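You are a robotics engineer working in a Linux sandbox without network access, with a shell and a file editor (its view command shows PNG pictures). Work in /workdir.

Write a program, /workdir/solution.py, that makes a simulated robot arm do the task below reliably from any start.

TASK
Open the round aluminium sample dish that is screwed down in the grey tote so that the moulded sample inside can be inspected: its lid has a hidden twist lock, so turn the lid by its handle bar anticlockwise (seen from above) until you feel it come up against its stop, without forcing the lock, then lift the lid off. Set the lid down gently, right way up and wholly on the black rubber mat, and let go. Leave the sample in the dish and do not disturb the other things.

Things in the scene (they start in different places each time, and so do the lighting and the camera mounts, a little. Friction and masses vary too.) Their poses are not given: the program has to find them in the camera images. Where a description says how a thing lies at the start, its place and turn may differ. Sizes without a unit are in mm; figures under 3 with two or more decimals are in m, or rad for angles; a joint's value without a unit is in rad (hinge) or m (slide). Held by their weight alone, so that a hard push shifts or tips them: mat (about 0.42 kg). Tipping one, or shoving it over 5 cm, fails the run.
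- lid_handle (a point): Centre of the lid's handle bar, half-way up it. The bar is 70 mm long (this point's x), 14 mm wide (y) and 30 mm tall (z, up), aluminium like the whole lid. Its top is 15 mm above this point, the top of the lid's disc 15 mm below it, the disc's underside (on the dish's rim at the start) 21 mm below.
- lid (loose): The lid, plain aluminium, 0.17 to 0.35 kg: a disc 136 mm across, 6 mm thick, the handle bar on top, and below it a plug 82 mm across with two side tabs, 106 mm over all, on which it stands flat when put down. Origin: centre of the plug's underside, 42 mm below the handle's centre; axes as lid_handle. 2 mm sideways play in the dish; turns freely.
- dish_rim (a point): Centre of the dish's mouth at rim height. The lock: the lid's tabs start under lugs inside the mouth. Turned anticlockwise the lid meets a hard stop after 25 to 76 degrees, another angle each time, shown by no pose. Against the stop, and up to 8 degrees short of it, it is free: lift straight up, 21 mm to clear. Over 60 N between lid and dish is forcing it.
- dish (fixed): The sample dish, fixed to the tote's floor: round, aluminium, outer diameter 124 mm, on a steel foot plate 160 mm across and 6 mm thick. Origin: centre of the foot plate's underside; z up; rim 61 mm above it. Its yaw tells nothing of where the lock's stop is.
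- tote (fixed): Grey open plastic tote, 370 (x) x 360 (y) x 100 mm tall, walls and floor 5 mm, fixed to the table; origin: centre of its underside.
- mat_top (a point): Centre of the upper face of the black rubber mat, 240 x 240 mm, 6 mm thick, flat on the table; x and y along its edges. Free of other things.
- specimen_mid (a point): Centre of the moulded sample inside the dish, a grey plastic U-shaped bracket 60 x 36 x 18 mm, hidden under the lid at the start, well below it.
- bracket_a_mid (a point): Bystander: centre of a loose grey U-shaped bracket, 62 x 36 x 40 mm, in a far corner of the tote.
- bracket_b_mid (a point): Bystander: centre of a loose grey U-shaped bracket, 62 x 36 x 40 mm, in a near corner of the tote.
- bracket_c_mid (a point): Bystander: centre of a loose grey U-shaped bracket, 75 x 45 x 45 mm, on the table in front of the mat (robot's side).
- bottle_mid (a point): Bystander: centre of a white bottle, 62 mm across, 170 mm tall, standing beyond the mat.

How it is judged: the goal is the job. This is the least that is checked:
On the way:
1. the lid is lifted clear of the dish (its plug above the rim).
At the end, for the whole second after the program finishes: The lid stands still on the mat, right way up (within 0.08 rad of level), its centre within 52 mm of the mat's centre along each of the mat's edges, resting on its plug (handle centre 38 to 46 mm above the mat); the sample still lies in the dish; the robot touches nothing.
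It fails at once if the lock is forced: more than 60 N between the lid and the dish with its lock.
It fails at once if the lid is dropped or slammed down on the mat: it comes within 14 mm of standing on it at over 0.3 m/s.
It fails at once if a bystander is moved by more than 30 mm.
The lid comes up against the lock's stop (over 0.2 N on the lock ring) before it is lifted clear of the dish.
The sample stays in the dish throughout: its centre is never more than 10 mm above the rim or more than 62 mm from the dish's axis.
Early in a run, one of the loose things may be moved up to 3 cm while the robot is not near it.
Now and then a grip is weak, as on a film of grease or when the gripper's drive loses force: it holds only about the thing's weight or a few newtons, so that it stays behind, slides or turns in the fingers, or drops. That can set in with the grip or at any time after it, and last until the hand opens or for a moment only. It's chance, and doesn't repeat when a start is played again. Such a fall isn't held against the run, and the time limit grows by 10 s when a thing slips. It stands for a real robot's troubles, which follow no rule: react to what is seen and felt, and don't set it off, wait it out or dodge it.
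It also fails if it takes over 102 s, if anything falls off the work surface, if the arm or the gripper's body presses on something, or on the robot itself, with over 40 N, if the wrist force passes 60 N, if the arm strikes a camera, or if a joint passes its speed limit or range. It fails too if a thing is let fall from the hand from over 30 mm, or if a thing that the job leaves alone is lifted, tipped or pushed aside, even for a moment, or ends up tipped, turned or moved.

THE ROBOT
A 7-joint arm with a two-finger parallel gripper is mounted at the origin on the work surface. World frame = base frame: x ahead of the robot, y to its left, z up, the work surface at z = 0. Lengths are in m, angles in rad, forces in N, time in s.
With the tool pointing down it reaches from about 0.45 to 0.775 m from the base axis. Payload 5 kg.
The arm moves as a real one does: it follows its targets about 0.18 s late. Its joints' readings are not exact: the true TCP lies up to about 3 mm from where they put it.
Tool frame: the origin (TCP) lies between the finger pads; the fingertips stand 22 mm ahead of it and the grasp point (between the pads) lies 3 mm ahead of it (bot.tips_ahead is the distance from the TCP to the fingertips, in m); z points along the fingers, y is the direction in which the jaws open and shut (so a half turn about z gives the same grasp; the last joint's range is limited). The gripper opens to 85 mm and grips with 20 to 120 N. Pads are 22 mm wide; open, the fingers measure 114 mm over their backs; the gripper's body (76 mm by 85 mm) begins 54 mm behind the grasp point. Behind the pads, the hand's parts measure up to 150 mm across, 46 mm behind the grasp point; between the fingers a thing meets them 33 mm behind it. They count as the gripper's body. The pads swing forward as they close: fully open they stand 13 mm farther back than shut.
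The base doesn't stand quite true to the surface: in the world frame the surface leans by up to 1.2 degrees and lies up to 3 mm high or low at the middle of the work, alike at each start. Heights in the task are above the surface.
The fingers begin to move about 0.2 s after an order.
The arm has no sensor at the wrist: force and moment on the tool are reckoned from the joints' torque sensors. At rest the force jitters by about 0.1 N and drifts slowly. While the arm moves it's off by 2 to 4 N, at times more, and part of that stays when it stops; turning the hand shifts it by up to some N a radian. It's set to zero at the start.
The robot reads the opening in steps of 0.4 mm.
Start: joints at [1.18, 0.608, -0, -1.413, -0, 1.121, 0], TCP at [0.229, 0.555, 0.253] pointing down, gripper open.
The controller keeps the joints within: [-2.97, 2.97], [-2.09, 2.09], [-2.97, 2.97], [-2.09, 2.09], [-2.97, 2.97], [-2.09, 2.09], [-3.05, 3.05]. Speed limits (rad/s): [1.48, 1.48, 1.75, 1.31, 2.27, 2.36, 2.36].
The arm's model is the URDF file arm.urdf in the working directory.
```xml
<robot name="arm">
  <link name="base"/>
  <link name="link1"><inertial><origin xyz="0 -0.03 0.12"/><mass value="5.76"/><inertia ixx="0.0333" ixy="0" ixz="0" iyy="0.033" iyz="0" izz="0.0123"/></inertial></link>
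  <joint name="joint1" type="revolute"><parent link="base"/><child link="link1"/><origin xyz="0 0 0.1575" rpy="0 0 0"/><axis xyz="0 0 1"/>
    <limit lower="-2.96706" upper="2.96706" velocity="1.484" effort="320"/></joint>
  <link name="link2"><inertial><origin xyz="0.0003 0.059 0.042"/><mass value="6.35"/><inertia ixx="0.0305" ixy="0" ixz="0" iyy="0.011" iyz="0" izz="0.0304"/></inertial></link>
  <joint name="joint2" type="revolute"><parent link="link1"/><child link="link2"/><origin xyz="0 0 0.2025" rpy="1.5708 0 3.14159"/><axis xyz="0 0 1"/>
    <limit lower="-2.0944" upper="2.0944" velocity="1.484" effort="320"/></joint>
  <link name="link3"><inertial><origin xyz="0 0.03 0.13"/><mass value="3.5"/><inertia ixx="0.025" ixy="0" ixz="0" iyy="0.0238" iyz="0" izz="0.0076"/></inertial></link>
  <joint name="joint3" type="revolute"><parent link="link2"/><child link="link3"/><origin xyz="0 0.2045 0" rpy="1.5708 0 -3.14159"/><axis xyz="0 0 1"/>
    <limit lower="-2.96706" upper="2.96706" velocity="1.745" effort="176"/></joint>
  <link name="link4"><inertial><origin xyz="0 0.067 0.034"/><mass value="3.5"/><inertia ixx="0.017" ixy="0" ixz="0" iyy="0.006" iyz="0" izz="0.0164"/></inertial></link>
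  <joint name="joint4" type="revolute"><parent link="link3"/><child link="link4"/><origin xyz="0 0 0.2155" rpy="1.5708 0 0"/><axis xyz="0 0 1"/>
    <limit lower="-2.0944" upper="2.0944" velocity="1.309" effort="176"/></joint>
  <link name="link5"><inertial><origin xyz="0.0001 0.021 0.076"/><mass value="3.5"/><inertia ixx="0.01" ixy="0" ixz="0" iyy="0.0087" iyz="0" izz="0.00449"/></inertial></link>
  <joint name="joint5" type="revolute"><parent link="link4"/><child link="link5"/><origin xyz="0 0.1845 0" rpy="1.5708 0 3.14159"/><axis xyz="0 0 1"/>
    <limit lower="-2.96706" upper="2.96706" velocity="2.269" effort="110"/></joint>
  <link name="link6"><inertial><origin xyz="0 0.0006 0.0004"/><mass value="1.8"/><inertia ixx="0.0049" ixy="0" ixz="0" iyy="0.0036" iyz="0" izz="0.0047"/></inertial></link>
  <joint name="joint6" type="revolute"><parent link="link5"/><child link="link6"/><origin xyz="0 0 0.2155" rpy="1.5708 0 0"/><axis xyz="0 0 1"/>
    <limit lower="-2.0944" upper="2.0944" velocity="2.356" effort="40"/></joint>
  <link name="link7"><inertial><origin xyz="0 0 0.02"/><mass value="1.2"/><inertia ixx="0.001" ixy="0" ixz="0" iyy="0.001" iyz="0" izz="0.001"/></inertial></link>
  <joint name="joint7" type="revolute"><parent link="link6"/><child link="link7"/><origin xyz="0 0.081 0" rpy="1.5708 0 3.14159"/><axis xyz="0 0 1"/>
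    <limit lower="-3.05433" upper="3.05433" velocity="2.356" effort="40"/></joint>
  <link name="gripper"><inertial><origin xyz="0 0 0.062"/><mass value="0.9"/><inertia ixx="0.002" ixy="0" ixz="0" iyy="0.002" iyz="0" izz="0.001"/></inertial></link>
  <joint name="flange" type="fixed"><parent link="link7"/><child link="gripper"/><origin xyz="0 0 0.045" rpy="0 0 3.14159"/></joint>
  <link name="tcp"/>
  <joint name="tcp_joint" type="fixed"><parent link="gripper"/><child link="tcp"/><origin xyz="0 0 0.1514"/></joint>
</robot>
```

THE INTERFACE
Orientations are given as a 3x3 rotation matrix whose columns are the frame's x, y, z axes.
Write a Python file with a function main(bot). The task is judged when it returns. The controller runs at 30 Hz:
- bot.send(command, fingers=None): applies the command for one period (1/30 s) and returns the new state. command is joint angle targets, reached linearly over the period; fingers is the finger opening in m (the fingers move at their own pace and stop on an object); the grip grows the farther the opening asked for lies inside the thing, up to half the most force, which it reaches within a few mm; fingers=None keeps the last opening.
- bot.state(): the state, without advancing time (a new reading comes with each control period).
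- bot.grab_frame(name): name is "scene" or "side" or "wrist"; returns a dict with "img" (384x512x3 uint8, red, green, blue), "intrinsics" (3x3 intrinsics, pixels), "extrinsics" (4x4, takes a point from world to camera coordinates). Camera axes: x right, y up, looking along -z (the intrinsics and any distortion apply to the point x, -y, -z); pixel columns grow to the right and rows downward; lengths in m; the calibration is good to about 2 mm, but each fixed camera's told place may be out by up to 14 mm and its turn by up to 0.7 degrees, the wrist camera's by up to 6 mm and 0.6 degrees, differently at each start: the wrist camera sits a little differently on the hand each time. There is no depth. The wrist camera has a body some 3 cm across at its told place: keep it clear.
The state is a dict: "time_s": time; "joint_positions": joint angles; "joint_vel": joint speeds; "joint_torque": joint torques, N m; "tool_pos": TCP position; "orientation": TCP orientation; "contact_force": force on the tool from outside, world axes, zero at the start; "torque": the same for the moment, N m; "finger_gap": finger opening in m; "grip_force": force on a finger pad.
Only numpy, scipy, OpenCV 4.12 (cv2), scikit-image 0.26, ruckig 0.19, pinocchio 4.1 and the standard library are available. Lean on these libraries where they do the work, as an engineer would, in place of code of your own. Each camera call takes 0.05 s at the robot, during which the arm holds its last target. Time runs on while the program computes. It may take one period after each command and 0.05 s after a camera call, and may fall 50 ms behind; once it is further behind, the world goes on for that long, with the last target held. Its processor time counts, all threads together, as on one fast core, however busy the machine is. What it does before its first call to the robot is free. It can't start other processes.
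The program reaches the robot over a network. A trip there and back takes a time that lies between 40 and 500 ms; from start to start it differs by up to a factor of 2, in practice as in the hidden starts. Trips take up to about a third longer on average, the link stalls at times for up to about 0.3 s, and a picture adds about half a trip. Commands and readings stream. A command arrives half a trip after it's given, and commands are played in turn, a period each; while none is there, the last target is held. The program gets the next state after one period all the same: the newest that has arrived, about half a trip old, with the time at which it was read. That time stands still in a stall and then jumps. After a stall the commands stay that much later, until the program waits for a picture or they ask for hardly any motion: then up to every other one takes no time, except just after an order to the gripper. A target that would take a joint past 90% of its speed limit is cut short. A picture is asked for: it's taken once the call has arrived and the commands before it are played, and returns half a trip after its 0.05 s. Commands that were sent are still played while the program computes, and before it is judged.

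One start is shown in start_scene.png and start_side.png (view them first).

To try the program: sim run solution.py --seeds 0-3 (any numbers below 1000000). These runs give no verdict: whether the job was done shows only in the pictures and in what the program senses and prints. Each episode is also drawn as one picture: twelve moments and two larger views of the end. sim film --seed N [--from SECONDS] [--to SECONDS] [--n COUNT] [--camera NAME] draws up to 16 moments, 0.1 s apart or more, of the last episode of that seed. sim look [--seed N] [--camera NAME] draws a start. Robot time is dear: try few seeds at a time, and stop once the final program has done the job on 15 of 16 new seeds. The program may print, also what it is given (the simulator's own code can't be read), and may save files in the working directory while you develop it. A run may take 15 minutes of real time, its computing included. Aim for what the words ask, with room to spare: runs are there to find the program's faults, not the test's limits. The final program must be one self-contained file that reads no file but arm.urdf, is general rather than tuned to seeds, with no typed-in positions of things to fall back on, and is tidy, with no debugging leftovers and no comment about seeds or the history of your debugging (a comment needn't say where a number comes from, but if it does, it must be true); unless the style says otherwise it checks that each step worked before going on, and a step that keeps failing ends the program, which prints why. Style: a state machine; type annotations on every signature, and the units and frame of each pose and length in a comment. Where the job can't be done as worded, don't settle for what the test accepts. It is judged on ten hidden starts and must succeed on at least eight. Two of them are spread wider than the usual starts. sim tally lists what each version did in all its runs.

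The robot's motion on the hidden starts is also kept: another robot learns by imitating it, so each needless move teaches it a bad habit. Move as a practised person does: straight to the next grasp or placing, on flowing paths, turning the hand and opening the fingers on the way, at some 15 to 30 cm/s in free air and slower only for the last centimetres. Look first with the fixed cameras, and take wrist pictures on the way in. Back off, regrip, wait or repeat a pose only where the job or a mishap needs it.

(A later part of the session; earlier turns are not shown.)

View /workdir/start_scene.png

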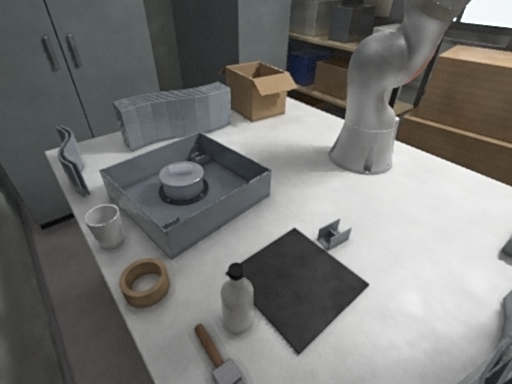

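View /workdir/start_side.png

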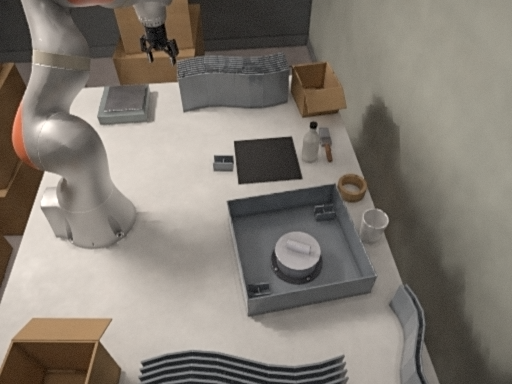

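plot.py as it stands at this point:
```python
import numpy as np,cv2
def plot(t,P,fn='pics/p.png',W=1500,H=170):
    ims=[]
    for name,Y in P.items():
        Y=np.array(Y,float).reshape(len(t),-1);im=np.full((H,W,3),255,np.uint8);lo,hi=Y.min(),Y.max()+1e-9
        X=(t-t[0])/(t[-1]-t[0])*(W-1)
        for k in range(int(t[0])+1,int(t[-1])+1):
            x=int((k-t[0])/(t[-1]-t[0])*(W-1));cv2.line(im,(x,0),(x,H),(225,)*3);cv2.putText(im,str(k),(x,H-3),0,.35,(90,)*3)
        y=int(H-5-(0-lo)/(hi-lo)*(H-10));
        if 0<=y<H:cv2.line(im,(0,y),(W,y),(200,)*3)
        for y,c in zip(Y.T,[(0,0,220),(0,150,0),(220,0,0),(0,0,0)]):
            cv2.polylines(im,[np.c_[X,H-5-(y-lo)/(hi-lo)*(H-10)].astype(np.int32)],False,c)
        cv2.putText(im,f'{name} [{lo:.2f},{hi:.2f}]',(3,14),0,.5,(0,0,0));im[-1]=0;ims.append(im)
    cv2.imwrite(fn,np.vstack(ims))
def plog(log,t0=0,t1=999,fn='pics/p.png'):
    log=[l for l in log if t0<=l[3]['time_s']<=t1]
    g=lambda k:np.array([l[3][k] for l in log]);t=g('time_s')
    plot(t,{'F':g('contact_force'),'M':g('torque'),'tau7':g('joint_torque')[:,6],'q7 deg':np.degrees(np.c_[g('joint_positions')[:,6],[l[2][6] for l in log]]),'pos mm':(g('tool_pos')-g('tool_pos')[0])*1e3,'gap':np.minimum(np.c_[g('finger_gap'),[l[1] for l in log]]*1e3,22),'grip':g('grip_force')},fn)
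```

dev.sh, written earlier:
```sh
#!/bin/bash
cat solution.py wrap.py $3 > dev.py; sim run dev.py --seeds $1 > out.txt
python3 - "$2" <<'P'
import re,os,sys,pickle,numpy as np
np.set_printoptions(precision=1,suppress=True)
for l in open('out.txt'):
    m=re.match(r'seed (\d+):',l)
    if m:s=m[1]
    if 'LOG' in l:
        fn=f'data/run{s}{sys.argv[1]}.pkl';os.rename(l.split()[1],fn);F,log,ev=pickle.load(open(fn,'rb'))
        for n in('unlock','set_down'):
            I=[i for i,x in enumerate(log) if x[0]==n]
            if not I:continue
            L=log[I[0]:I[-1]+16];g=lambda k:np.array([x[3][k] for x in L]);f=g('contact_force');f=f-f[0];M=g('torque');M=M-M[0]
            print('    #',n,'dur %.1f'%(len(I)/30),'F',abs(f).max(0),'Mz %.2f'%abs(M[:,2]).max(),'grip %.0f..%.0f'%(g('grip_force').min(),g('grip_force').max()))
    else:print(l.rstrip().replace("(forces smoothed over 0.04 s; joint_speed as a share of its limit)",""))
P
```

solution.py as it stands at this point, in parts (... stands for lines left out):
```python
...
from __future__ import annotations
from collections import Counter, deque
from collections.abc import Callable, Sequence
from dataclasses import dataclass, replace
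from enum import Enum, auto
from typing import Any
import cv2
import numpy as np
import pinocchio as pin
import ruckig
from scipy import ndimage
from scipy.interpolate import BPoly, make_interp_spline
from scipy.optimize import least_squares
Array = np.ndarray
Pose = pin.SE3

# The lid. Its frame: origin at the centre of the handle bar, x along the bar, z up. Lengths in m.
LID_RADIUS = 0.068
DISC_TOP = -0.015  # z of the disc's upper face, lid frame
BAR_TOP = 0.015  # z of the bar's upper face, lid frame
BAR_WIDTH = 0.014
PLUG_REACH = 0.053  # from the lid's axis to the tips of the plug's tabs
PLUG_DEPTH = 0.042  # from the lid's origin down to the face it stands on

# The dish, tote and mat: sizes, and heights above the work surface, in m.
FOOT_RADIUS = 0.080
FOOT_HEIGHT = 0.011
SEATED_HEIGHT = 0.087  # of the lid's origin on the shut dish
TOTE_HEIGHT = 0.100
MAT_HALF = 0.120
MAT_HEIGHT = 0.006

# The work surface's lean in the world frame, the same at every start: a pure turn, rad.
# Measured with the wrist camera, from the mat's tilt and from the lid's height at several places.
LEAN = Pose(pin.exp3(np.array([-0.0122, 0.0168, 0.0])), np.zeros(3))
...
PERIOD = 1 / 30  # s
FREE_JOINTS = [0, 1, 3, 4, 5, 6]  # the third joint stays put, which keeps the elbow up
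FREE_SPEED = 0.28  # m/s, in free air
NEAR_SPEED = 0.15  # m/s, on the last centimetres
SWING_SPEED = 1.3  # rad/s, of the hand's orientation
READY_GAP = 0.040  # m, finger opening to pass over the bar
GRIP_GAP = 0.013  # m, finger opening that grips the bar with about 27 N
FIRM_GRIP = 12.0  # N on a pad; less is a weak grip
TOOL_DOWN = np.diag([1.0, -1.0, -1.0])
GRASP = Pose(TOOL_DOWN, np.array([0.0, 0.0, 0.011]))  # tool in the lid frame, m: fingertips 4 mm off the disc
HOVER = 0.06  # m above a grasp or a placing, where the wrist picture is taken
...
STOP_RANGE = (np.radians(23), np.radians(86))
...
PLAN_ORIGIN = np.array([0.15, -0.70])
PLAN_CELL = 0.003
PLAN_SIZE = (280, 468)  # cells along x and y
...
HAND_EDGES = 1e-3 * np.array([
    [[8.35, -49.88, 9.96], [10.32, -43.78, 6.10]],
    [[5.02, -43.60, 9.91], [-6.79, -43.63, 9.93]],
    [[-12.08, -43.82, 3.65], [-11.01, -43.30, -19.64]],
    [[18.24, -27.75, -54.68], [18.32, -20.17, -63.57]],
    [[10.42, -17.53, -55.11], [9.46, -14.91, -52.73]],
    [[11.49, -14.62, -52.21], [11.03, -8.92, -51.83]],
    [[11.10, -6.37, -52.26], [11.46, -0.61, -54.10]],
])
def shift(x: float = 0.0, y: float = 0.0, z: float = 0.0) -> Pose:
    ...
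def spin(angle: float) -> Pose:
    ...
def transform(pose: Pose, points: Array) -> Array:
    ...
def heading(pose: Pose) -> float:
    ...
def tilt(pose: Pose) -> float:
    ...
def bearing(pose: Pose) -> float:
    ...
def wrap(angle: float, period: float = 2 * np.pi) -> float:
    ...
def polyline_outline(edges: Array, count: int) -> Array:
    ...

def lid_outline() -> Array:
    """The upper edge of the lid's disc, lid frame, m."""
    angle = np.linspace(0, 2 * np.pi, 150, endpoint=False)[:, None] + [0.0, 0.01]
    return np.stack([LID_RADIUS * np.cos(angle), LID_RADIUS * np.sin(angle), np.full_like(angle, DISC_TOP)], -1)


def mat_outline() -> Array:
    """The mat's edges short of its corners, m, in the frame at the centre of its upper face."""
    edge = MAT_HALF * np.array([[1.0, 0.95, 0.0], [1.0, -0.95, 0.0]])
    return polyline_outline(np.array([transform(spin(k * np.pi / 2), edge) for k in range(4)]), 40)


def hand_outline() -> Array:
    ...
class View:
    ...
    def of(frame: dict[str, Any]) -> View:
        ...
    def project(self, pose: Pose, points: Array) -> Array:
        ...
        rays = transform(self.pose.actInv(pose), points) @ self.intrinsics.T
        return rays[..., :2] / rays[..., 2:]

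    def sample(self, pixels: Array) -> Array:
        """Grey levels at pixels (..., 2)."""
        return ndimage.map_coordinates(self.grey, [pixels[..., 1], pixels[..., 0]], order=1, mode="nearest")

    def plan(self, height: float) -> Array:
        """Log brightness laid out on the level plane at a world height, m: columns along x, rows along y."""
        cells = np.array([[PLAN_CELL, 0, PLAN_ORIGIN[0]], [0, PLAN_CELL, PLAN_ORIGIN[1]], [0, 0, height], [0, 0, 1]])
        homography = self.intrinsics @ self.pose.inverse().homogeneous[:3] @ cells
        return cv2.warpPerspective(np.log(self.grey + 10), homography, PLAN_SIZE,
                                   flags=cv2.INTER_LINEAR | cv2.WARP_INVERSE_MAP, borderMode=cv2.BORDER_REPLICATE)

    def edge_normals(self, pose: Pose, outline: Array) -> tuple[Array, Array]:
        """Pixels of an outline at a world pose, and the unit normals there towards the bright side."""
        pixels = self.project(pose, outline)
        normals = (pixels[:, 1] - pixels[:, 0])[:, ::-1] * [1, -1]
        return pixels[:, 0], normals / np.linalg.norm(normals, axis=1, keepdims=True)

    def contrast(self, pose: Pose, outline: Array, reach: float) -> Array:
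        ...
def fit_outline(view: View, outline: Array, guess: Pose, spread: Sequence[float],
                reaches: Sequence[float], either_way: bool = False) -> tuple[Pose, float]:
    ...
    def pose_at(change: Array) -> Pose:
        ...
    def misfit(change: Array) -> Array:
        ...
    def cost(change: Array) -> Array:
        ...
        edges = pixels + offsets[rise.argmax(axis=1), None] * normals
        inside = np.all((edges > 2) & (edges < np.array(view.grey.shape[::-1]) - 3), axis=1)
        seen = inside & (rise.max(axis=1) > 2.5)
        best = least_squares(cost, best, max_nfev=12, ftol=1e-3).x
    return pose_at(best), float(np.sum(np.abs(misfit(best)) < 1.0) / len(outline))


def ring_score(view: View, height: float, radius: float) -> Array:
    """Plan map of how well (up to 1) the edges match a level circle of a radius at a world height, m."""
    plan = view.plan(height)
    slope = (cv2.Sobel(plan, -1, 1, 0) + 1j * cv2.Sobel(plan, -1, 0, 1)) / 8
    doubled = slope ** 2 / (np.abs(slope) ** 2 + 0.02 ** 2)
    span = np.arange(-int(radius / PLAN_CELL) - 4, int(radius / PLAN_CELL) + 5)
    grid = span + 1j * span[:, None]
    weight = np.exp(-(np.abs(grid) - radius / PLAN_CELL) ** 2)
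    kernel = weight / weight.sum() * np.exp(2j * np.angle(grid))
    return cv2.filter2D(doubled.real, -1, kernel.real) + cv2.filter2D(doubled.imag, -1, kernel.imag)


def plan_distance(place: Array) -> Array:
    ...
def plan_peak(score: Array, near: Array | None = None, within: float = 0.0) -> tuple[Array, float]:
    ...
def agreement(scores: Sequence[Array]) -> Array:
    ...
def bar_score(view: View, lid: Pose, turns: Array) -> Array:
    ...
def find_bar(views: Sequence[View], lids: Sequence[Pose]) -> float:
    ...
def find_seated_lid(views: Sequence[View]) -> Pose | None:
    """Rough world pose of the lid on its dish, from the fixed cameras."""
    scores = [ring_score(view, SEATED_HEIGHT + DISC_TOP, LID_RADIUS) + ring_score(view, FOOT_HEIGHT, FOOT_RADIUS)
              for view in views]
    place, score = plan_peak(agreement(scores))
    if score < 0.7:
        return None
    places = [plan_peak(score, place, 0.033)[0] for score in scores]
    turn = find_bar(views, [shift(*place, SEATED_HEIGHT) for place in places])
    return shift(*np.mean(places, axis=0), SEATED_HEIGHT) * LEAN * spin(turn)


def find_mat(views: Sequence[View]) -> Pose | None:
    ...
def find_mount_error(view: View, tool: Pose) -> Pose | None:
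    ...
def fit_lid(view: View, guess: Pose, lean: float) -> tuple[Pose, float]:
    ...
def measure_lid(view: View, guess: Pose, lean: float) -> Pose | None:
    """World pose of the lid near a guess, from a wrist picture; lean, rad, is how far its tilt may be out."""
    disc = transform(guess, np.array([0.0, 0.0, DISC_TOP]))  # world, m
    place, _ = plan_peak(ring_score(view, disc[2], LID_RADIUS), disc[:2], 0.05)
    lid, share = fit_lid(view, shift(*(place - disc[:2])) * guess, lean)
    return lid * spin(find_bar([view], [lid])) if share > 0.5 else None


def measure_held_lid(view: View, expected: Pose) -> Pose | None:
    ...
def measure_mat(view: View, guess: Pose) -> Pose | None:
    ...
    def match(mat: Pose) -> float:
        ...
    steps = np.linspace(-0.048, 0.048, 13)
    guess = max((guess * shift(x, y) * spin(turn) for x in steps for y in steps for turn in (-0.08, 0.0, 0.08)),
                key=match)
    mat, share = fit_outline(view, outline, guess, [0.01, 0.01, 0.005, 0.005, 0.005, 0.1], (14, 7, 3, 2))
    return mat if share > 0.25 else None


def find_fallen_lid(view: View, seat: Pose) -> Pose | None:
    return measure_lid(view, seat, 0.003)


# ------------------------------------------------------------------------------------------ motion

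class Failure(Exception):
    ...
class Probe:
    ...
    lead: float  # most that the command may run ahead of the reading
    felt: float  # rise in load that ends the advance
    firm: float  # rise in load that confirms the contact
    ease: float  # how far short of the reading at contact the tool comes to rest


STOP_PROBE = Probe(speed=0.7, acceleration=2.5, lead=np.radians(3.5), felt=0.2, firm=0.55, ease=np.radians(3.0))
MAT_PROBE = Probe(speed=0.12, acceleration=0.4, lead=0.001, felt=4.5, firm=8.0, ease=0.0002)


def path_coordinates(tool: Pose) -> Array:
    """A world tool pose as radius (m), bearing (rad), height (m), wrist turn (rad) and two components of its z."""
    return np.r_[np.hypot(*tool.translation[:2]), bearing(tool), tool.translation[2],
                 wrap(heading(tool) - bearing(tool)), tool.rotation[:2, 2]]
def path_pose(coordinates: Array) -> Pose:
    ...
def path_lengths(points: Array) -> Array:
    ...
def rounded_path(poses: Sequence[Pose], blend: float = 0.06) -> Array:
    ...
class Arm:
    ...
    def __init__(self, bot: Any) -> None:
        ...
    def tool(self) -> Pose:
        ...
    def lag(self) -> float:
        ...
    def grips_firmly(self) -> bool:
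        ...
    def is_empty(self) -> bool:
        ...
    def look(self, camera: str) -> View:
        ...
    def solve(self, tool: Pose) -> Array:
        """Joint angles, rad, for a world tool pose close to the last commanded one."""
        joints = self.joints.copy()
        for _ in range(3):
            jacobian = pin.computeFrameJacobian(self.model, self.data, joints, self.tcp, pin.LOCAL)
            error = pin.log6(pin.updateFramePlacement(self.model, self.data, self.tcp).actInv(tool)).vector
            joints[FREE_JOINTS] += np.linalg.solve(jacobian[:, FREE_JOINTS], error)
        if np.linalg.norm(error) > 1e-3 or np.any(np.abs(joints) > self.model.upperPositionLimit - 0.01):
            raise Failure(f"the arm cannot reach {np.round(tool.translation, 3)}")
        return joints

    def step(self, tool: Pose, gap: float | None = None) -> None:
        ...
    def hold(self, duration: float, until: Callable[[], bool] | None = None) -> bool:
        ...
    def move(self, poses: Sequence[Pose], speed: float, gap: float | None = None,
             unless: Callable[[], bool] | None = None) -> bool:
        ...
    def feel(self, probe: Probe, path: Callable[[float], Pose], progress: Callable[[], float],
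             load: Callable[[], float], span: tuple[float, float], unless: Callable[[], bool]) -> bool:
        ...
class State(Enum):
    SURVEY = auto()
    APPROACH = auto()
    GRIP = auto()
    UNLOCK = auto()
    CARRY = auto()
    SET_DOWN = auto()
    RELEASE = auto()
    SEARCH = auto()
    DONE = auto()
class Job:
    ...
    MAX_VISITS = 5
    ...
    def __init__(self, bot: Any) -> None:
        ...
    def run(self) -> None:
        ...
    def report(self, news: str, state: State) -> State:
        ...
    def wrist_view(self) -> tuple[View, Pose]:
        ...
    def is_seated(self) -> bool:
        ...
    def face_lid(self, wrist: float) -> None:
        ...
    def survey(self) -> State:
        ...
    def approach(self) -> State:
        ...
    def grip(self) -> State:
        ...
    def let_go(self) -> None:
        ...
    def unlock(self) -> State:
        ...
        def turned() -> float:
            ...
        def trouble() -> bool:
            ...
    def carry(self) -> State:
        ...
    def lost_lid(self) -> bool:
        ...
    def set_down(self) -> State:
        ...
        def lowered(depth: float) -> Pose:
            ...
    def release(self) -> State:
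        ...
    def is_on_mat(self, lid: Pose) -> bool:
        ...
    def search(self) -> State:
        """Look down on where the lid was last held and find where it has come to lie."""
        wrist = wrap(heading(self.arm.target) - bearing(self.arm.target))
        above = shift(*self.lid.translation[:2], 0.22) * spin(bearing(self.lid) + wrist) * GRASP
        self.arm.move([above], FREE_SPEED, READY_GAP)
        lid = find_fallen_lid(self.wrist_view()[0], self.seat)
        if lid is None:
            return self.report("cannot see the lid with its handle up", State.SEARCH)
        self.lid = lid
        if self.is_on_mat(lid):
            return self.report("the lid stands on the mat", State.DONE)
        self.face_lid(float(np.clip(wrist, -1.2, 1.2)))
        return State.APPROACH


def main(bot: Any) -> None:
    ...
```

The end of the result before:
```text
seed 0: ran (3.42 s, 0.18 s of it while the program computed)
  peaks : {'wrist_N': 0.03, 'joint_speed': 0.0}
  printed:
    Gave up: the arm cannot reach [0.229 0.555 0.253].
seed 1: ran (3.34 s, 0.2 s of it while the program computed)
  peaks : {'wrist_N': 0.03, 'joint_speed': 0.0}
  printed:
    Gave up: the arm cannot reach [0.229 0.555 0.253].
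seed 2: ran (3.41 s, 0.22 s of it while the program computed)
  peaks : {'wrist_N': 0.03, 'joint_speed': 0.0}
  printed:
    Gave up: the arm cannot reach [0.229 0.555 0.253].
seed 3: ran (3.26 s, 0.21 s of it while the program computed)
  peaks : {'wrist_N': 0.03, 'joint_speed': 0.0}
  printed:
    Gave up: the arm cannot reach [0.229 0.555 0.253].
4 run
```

```bash
cd /workdir; python3 - <<'E'
s=open('solution.py').read()
s=s.replace("            error = pin.log6(pin.updateFramePlacement(self.model, self.data, self.tcp).actInv(tool)).vector","            pin.framesForwardKinematics(self.model, self.data, joints)\n            error = pin.log6(self.data.oMf[self.tcp].actInv(tool)).vector")
open('solution.py','w').write(s)
E
./dev.sh 0-3
```

```text
seed 0: ran (19.99 s, 0.32 s of it while the program computed)
  peaks : {'wrist_N': 23.55, 'joint_speed': 0.37}
  printed:
    # unlock dur 2.9 F [2.9 4.6 3.5] Mz 1.49 grip 26..46
    # set_down dur 2.5 F [ 5.7  2.5 24.9] Mz 0.10 grip 26..29
     10.7 s: felt the stop after 29 degrees
     16.6 s: the mat bears the lid
     18.4 s: the lid stands on the mat
seed 1: ran (25.81 s, 0.31 s of it while the program computed)
  peaks : {'wrist_N': 17.15, 'joint_speed': 0.32}
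  printed:
    # unlock dur 9.4 F [6.1 4.8 7.2] Mz 1.01 grip 27..44
    # set_down dur 2.7 F [ 3.5  5.8 20. ] Mz 0.11 grip 27..29
     16.4 s: felt the stop after 66 degrees
     22.5 s: the mat bears the lid
     24.3 s: the lid stands on the mat
seed 2: ran (26.9 s, 0.31 s of it while the program computed)
  peaks : {'wrist_N': 22.97, 'joint_speed': 0.33}
  printed:
    # unlock dur 8.4 F [6.1 2.3 2.7] Mz 1.38 grip 27..45
    # set_down dur 2.6 F [11.   4.  25.4] Mz 0.19 grip 27..30
     17.0 s: felt the stop after 60 degrees
     23.6 s: the mat bears the lid
     25.4 s: the lid stands on the mat
seed 3: ran (24.22 s, 0.3 s of it while the program computed)
  peaks : {'wrist_N': 28.66, 'joint_speed': 0.34}
  printed:
    # unlock dur 7.8 F [6. 3. 4.] Mz 1.26 grip 27..46
    # set_down dur 2.8 F [ 9.2  6.6 30. ] Mz 0.08 grip 27..31
     13.9 s: felt the stop after 56 degrees
     20.9 s: the mat bears the lid
     22.7 s: the lid stands on the mat
seed 0 drawn, picture: /workdir/pics/film_27_0.png
seed 1 drawn, picture: /workdir/pics/film_27_1.png
seed 2 drawn, picture: /workdir/pics/film_27_2.png
seed 3 drawn, picture: /workdir/pics/film_27_3.png
4 run
```

```bash
cd /workdir; python3 -c "
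from plot import *;import pickle
F,log,ev=pickle.load(open('data/run3.pkl','rb'));plog(log);print([e[:2] for e in ev])
I=[i for i,l in enumerate(log) if l[0]=='set_down']
for l in log[I[-1]-24:I[-1]+30:2]:print(l[3]['time_s'],round(l[3]['tool_pos'][2]*1e3,2),l[3]['contact_force'].round(1),round(l[3]['grip_force'],2))"
```

View /workdir/pics/film_27_3.png

View /workdir/pics/p.png

```text
[('survey', 0.0), ('approach', 1.7583), ('grip', 5.3), ('unlock', 6.1167), ('carry', 13.9167), ('set_down', 17.425), ('release', 20.9167)]
20.1167 59.85 [ 0.4 -0.5 -2.5] 26.6
20.1833 59.77 [ 0.4 -0.9 -1.9] 26.6
20.25 59.67 [-0.3 -1.1 -2.3] 26.6
20.3167 59.58 [-0.7 -0.8 -2.5] 26.6
20.3667 59.48 [-0.8 -0.2 -2.5] 26.6
20.45 59.38 [-0.8 -0.3 -3.2] 26.6
20.5083 59.27 [-0.5 -0.4 -3.4] 26.6
20.5667 59.18 [-1.1 -0.  -0.5] 27.01
20.65 59.14 [-2.5  0.8  3.9] 27.62
20.6917 59.12 [-3.3  1.2  6.2] 27.93
20.7833 59.07 [-4.9  1.9 11.1] 28.64
20.85 59.07 [-5.9  2.6 14.6] 29.16
20.9167 59.02 [-6.7  3.4 18.2] 29.68
20.9833 59.03 [-7.7  4.  21.7] 30.2
21.05 59.0 [-8.6  4.6 25.4] 30.73
21.1167 58.99 [-9.4  5.  27.1] 30.99
21.1833 59.01 [-8.7  4.5 23.9] 30.59
21.2417 59.04 [-7.7  3.7 19.1] 29.75
21.3083 59.09 [-5.3  2.3 11.8] 28.67
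21.3833 59.13 [-2.7  0.5  3.7] 27.55
21.4417 59.18 [-1.3 -0.2  0.7] 27.11
21.5083 59.21 [ 0.5 -1.3 -0.2] 0.0
21.5833 59.3 [ 0.1 -1.5 -0. ] 0.0
21.6417 59.33 [-0.1 -1.6  0. ] 0.0
21.7167 59.36 [ 0.2 -1.6  0.2] 0.0
21.775 59.53 [ 0.3 -1.5  0.2] 0.0
21.85 60.43 [ 1.  -0.2 -0.9] 0.0
```

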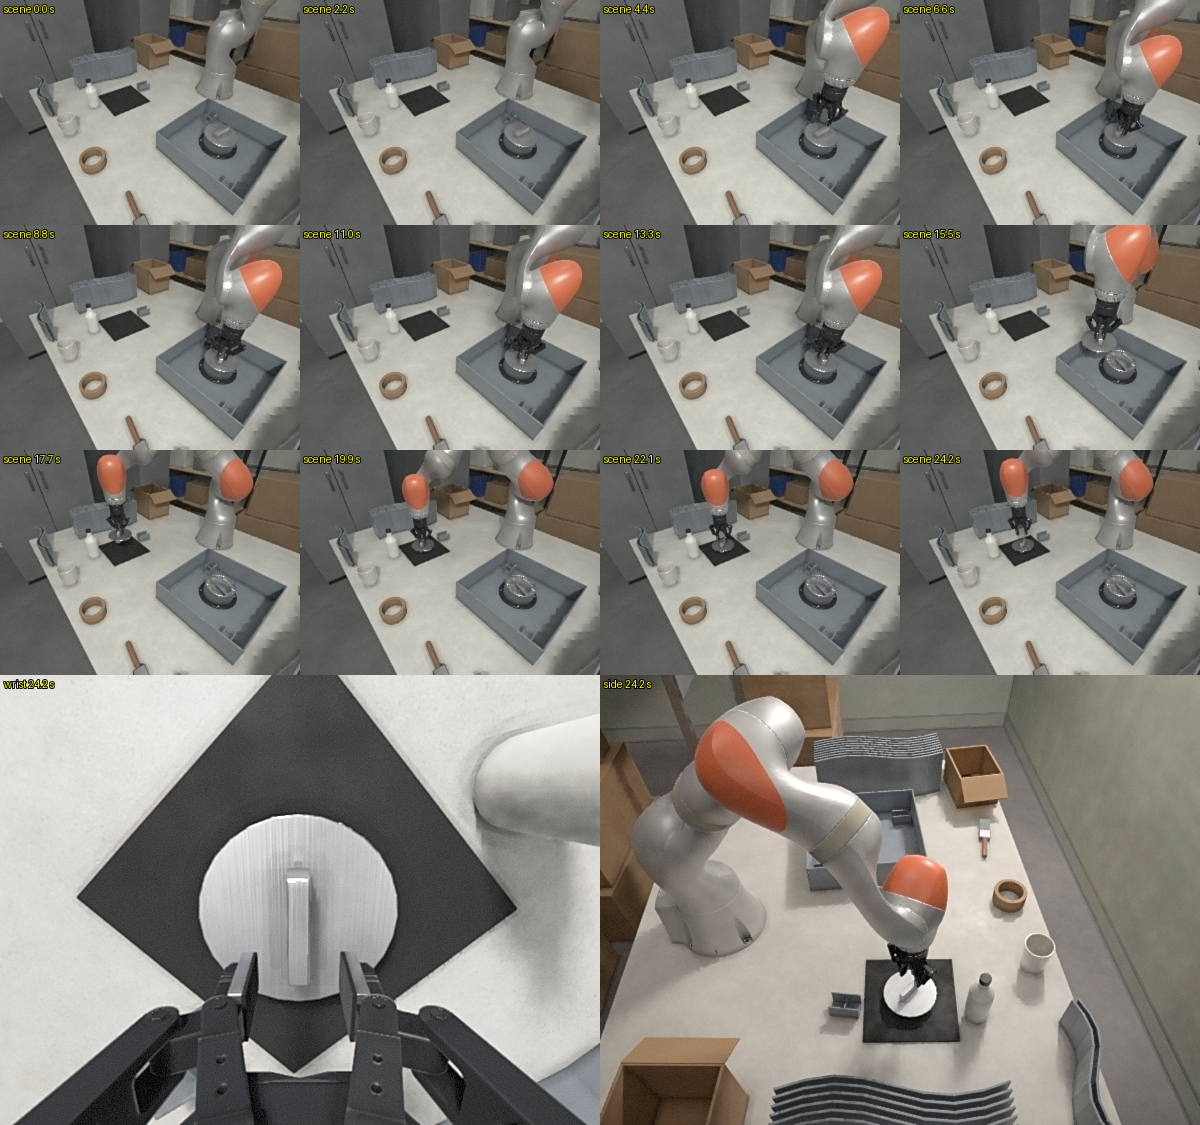

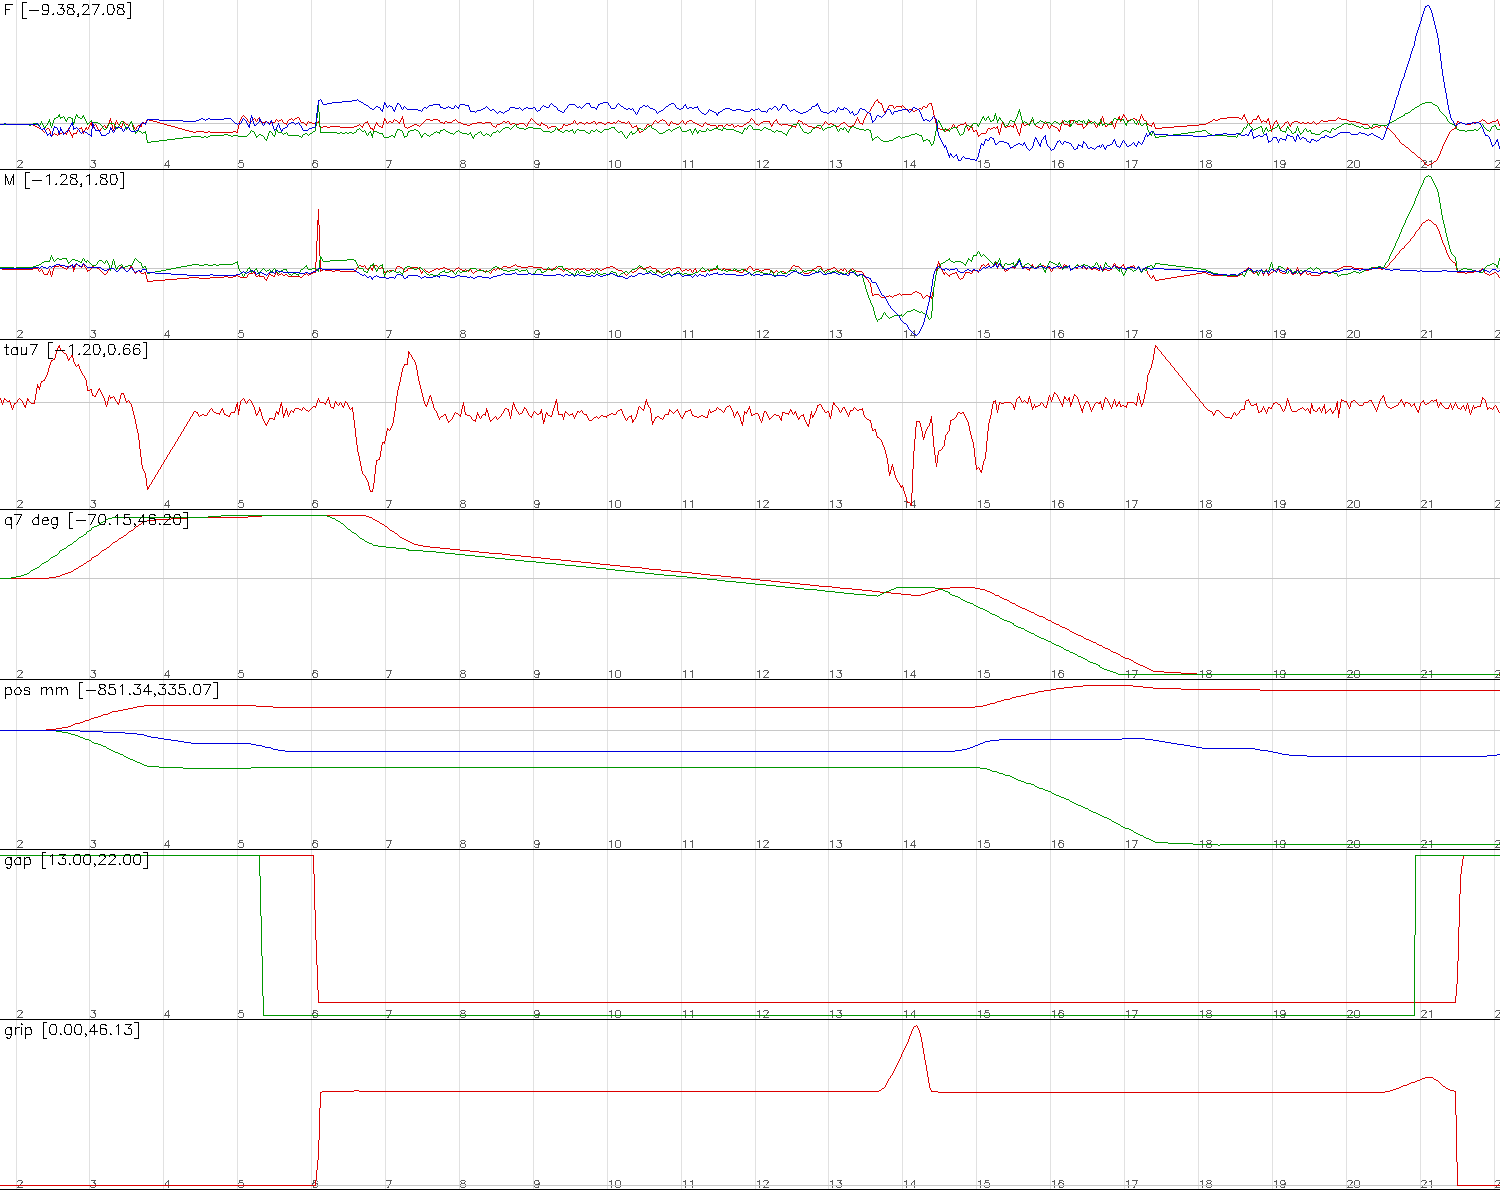

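```bash
cd /workdir; python3 - <<'E'
s=open('solution.py').read()
def cut(s,a,b,new): i=s.index(a);j=s.index(b,i);return s[:i]+new+s[j:]
s=s.replace("lead=0.001, felt=4.5, firm=8.0","lead=0.0007, felt=4.0, firm=7.5")
s=cut(s,"    def plan(self","    def edge_normals",'''    def flatten(self, corner: Pose, size: tuple[int, int]) -> Array:
        """Log brightness on cells in the x-y plane of a world pose: columns along its x, rows along its y."""
        seen = self.pose.actInv(corner)
        homography = self.intrinsics @ np.c_[PLAN_CELL * seen.rotation[:, :2], seen.translation]
        return np.log(10 + cv2.warpPerspective(self.grey, homography, size, borderMode=cv2.BORDER_REPLICATE,
                                               flags=cv2.INTER_LINEAR | cv2.WARP_INVERSE_MAP))

    def plan(self, height: float) -> Array:
        """The plan view at a world height, m."""
        return self.flatten(shift(*PLAN_ORIGIN, height), PLAN_SIZE)

''')
s=cut(s,"def ring_score","    slope = (",'''def ring_score(plan: Array, radius: float) -> Array:
    """Map of how well (up to 1) a flattened picture's edges match a circle of a radius, m, about each cell."""
''')
s=s.replace("ring_score(view, SEATED_HEIGHT + DISC_TOP, LID_RADIUS) + ring_score(view, FOOT_HEIGHT, FOOT_RADIUS)\n              for view in views]","ring_score(view.plan(SEATED_HEIGHT + DISC_TOP), LID_RADIUS)\n              + ring_score(view.plan(FOOT_HEIGHT), FOOT_RADIUS) for view in views]").replace("ring_score(view, disc[2], ","ring_score(view.plan(disc[2]), ")
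s=s.replace("SEATED_HEIGHT = 0.087","RIM_HEIGHT = 0.066\nSEATED_HEIGHT = 0.087")
s=cut(s,"def find_fallen_lid","# -------",'''def is_dish(view: View, lid: Pose, seat: Pose) -> bool:
    """Whether a supposed lid is really a circle of the open dish, on which the lid sat at seat (world poses)."""
    floor = seat * shift(z=-SEATED_HEIGHT)
    eye = floor.actInv(view.pose).translation  # from the work surface under the dish, m
    ray = floor.actInv(lid * shift(z=DISC_TOP)).translation - eye
    for height, least, most in ((RIM_HEIGHT, 0.0, LID_RADIUS - 0.003), (FOOT_HEIGHT, 0.076, 0.083)):
        scale = (height - eye[2]) / ray[2]
        if np.hypot(*(eye + scale * ray)[:2]) < 0.008 and least < scale * LID_RADIUS < most:
            return True
    return False


def find_fallen_lid(view: View, near: Pose, seat: Pose) -> Pose | None:
    """World pose of a lid that lies handle up, level or leaning, below near; seat is where it sat on the dish."""
    cells = 128
    leans = [np.zeros(3)] + [angle * np.array([np.cos(way), np.sin(way), 0.0]) for angle in (0.25, 0.5, 0.7)
                             for way in np.linspace(0, 2 * np.pi, 10, endpoint=False)]
    rings = []
    for lean in leans:
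        peaks = []
        for height in np.arange(0.0, 0.14, 0.012):
            corner = (Pose(pin.exp3(lean), np.r_[near.translation[:2], height])
                      * shift(-cells * PLAN_CELL / 2, -cells * PLAN_CELL / 2))
            _, score, _, cell = cv2.minMaxLoc(ring_score(view.flatten(corner, (cells, cells)), LID_RADIUS))
            lid = corner * shift(*(PLAN_CELL * np.array(cell)), -DISC_TOP)
            if lid.translation[2] > 0.02 and not is_dish(view, lid, seat):
                peaks.append((score, lid))
        rings += sorted(peaks, key=lambda peak: -peak[0])[:1]
    found = []
    for _, guess in sorted(rings, key=lambda ring: -ring[0])[:12]:
        lid, share = fit_lid(view, guess, 0.1)
        if share > 0.45 and not is_dish(view, lid, seat):
            lid = lid * spin(find_bar([view], [lid]))
            bar = np.clip(np.abs(view.contrast(lid, bar_outline(), 1.5)) / 15, 0, 1).mean()
            found.append((share + bar, lid))
    return max(found, key=lambda item: item[0])[1] if found else None


''')
s=s.replace('''def mat_outline''','''def bar_outline() -> Array:
    """The edges of the handle bar's upper face, lid frame, m."""
    corners = np.array([[1, 1, 1], [1, -1, 1], [-1, -1, 1], [-1, 1, 1]]) * [BAR_LENGTH / 2, BAR_WIDTH / 2, BAR_TOP]
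    return polyline_outline(np.stack([corners, np.roll(corners, 1, axis=0)], axis=1), 12)


def mat_outline''').replace("BAR_WIDTH = 0.014","BAR_LENGTH = 0.070\nBAR_WIDTH = 0.014")
s=s.replace("find_fallen_lid(self.wrist_view()[0], self.seat)","find_fallen_lid(self.wrist_view()[0], self.lid, self.seat)")
open('solution.py','w').write(s)
w=open('wrap.py').read()
w=w.replace("    fn=f'data","""    ff=Arm.feel
    def feel(self,probe,path,progress,load,span,unless):
        r=ff(self,probe,path,progress,load,span,unless)
        if probe is MAT_PROBE:print('# touch after creep of %.2f mm'%((progress()-span[0])*1e3))
        return r
    Arm.feel=feel
    fn=f'data""")
open('wrap.py','w').write(w)
E
./dev.sh 4-13 | grep -v -e drawn -e printed
```

```text
seed 4: ran (24.93 s, 0.32 s of it while the program computed)
  peaks : {'wrist_N': 17.3, 'joint_speed': 0.32}
    # unlock dur 8.1 F [2.2 6.4 3.4] Mz 0.97 grip 26..43
    # set_down dur 2.9 F [ 5.2  2.1 20.8] Mz 0.13 grip 26..29
     15.8 s: felt the stop after 65 degrees
    # touch after creep of 1.76 mm
     21.8 s: the mat bears the lid
     23.4 s: the lid stands on the mat
seed 5: ran (95.96 s, 6.42 s of it while the program computed)
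  peaks : {'wrist_N': 45.67, 'joint_speed': 0.38}
    # unlock dur 49.0 F [ 7.5  6.2 55.5] Mz 0.95 grip 0..31
     16.6 s: felt the stop after 28 degrees
     18.3 s: the lid slipped out of the fingers
     30.6 s: felt the stop after 23 degrees
     32.3 s: the lid slipped out of the fingers
     65.1 s: felt the stop after 39 degrees
     66.8 s: the lid slipped out of the fingers
     77.7 s: felt the stop after 41 degrees
     79.5 s: the lid slipped out of the fingers
     89.3 s: felt the stop after 37 degrees
     91.1 s: the lid slipped out of the fingers
seed 6: stopped at 102.01 s: out of time (102.01 s, 3.79 s of it while the program computed)
  peaks : {'wrist_N': 45.67, 'joint_speed': 0.37}
    # unlock dur 65.7 F [ 8.7  4.7 57.1] Mz 0.71 grip 0..27
     10.0 s: felt the stop after 25 degrees
     11.7 s: the lid slipped out of the fingers
     26.1 s: the grip weakened or the lid jammed while turning
     66.9 s: felt the stop after 23 degrees
     68.5 s: the lid slipped out of the fingers
     82.1 s: felt the stop after 29 degrees
     83.7 s: the lid slipped out of the fingers
seed 7: ran (21.54 s, 0.31 s of it while the program computed)
  peaks : {'wrist_N': 20.56, 'joint_speed': 0.34}
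    # unlock dur 6.1 F [5.3 2.8 3.1] Mz 1.22 grip 27..47
    # set_down dur 2.7 F [ 6.   2.7 22.5] Mz 0.13 grip 27..30
     12.5 s: felt the stop after 48 degrees
    # touch after creep of 1.40 mm
     18.3 s: the mat bears the lid
     20.0 s: the lid stands on the mat
seed 8: ran (20.54 s, 0.32 s of it while the program computed)
  peaks : {'wrist_N': 16.71, 'joint_speed': 0.31}
    # unlock dur 3.6 F [3.4 2.7 7.6] Mz 1.31 grip 26..42
    # set_down dur 2.2 F [ 6.6  2.4 15.7] Mz 0.19 grip 0..29
     11.7 s: felt the stop after 37 degrees
    # touch after creep of 0.88 mm
     17.4 s: the mat bears the lid
     19.0 s: the lid stands on the mat
seed 9: ran (23.02 s, 0.28 s of it while the program computed)
  peaks : {'wrist_N': 14.7, 'joint_speed': 0.55}
    # unlock dur 8.0 F [4.  4.  9.9] Mz 1.26 grip 26..48
    # set_down dur 2.6 F [ 1.8  2.8 17.3] Mz 0.17 grip 0..29
     13.7 s: felt the stop after 68 degrees
    # touch after creep of 1.44 mm
     19.9 s: the mat bears the lid
     21.6 s: the lid stands on the mat
seed 10: stopped at 102.01 s: out of time (102.01 s, 0.25 s of it while the program computed)
  peaks : {'wrist_N': 3.88, 'joint_speed': 0.31}
    # unlock dur 94.6 F [3.2 2.4 3.1] Mz 0.60 grip 27..27
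seed 11: ran (30.28 s, 1.59 s of it while the program computed)
  peaks : {'wrist_N': 24.85, 'joint_speed': 0.36}
    # unlock dur 5.2 F [10.4  6.5 18.3] Mz 0.80 grip 0..47
    # set_down dur 2.4 F [ 3.2  2.6 12.4] Mz 0.16 grip 5..28
     12.1 s: felt the stop after 41 degrees
     13.7 s: the lid slipped out of the fingers
     20.8 s: felt the stop after 39 degrees
    # touch after creep of 1.24 mm
     27.1 s: the mat bears the lid
     28.8 s: the lid stands on the mat
seed 12: ran (87.68 s, 6.47 s of it while the program computed)
  peaks : {'wrist_N': 47.3, 'joint_speed': 0.33}
    # unlock dur 40.6 F [ 6.8  4.5 56.9] Mz 0.73 grip 0..29
     26.4 s: felt the stop after 26 degrees
     28.1 s: the lid slipped out of the fingers
     37.4 s: felt the stop after 23 degrees
     39.1 s: the lid slipped out of the fingers
     55.4 s: felt the stop after 23 degrees
     57.0 s: the lid slipped out of the fingers
     71.4 s: felt the stop after 23 degrees
     73.2 s: the lid slipped out of the fingers
     81.1 s: felt the stop after 23 degrees
     82.8 s: the lid slipped out of the fingers
seed 13: ran (33.09 s, 0.33 s of it while the program computed)
  peaks : {'wrist_N': 17.05, 'joint_speed': 0.36}
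    # unlock dur 17.9 F [4.5 3.9 2.7] Mz 1.01 grip 27..48
    # set_down dur 2.6 F [ 2.1  2.  19. ] Mz 0.30 grip 0..30
     24.3 s: felt the stop after 50 degrees
    # touch after creep of 1.52 mm
     30.0 s: the mat bears the lid
     31.6 s: the lid stands on the mat
10 run
```

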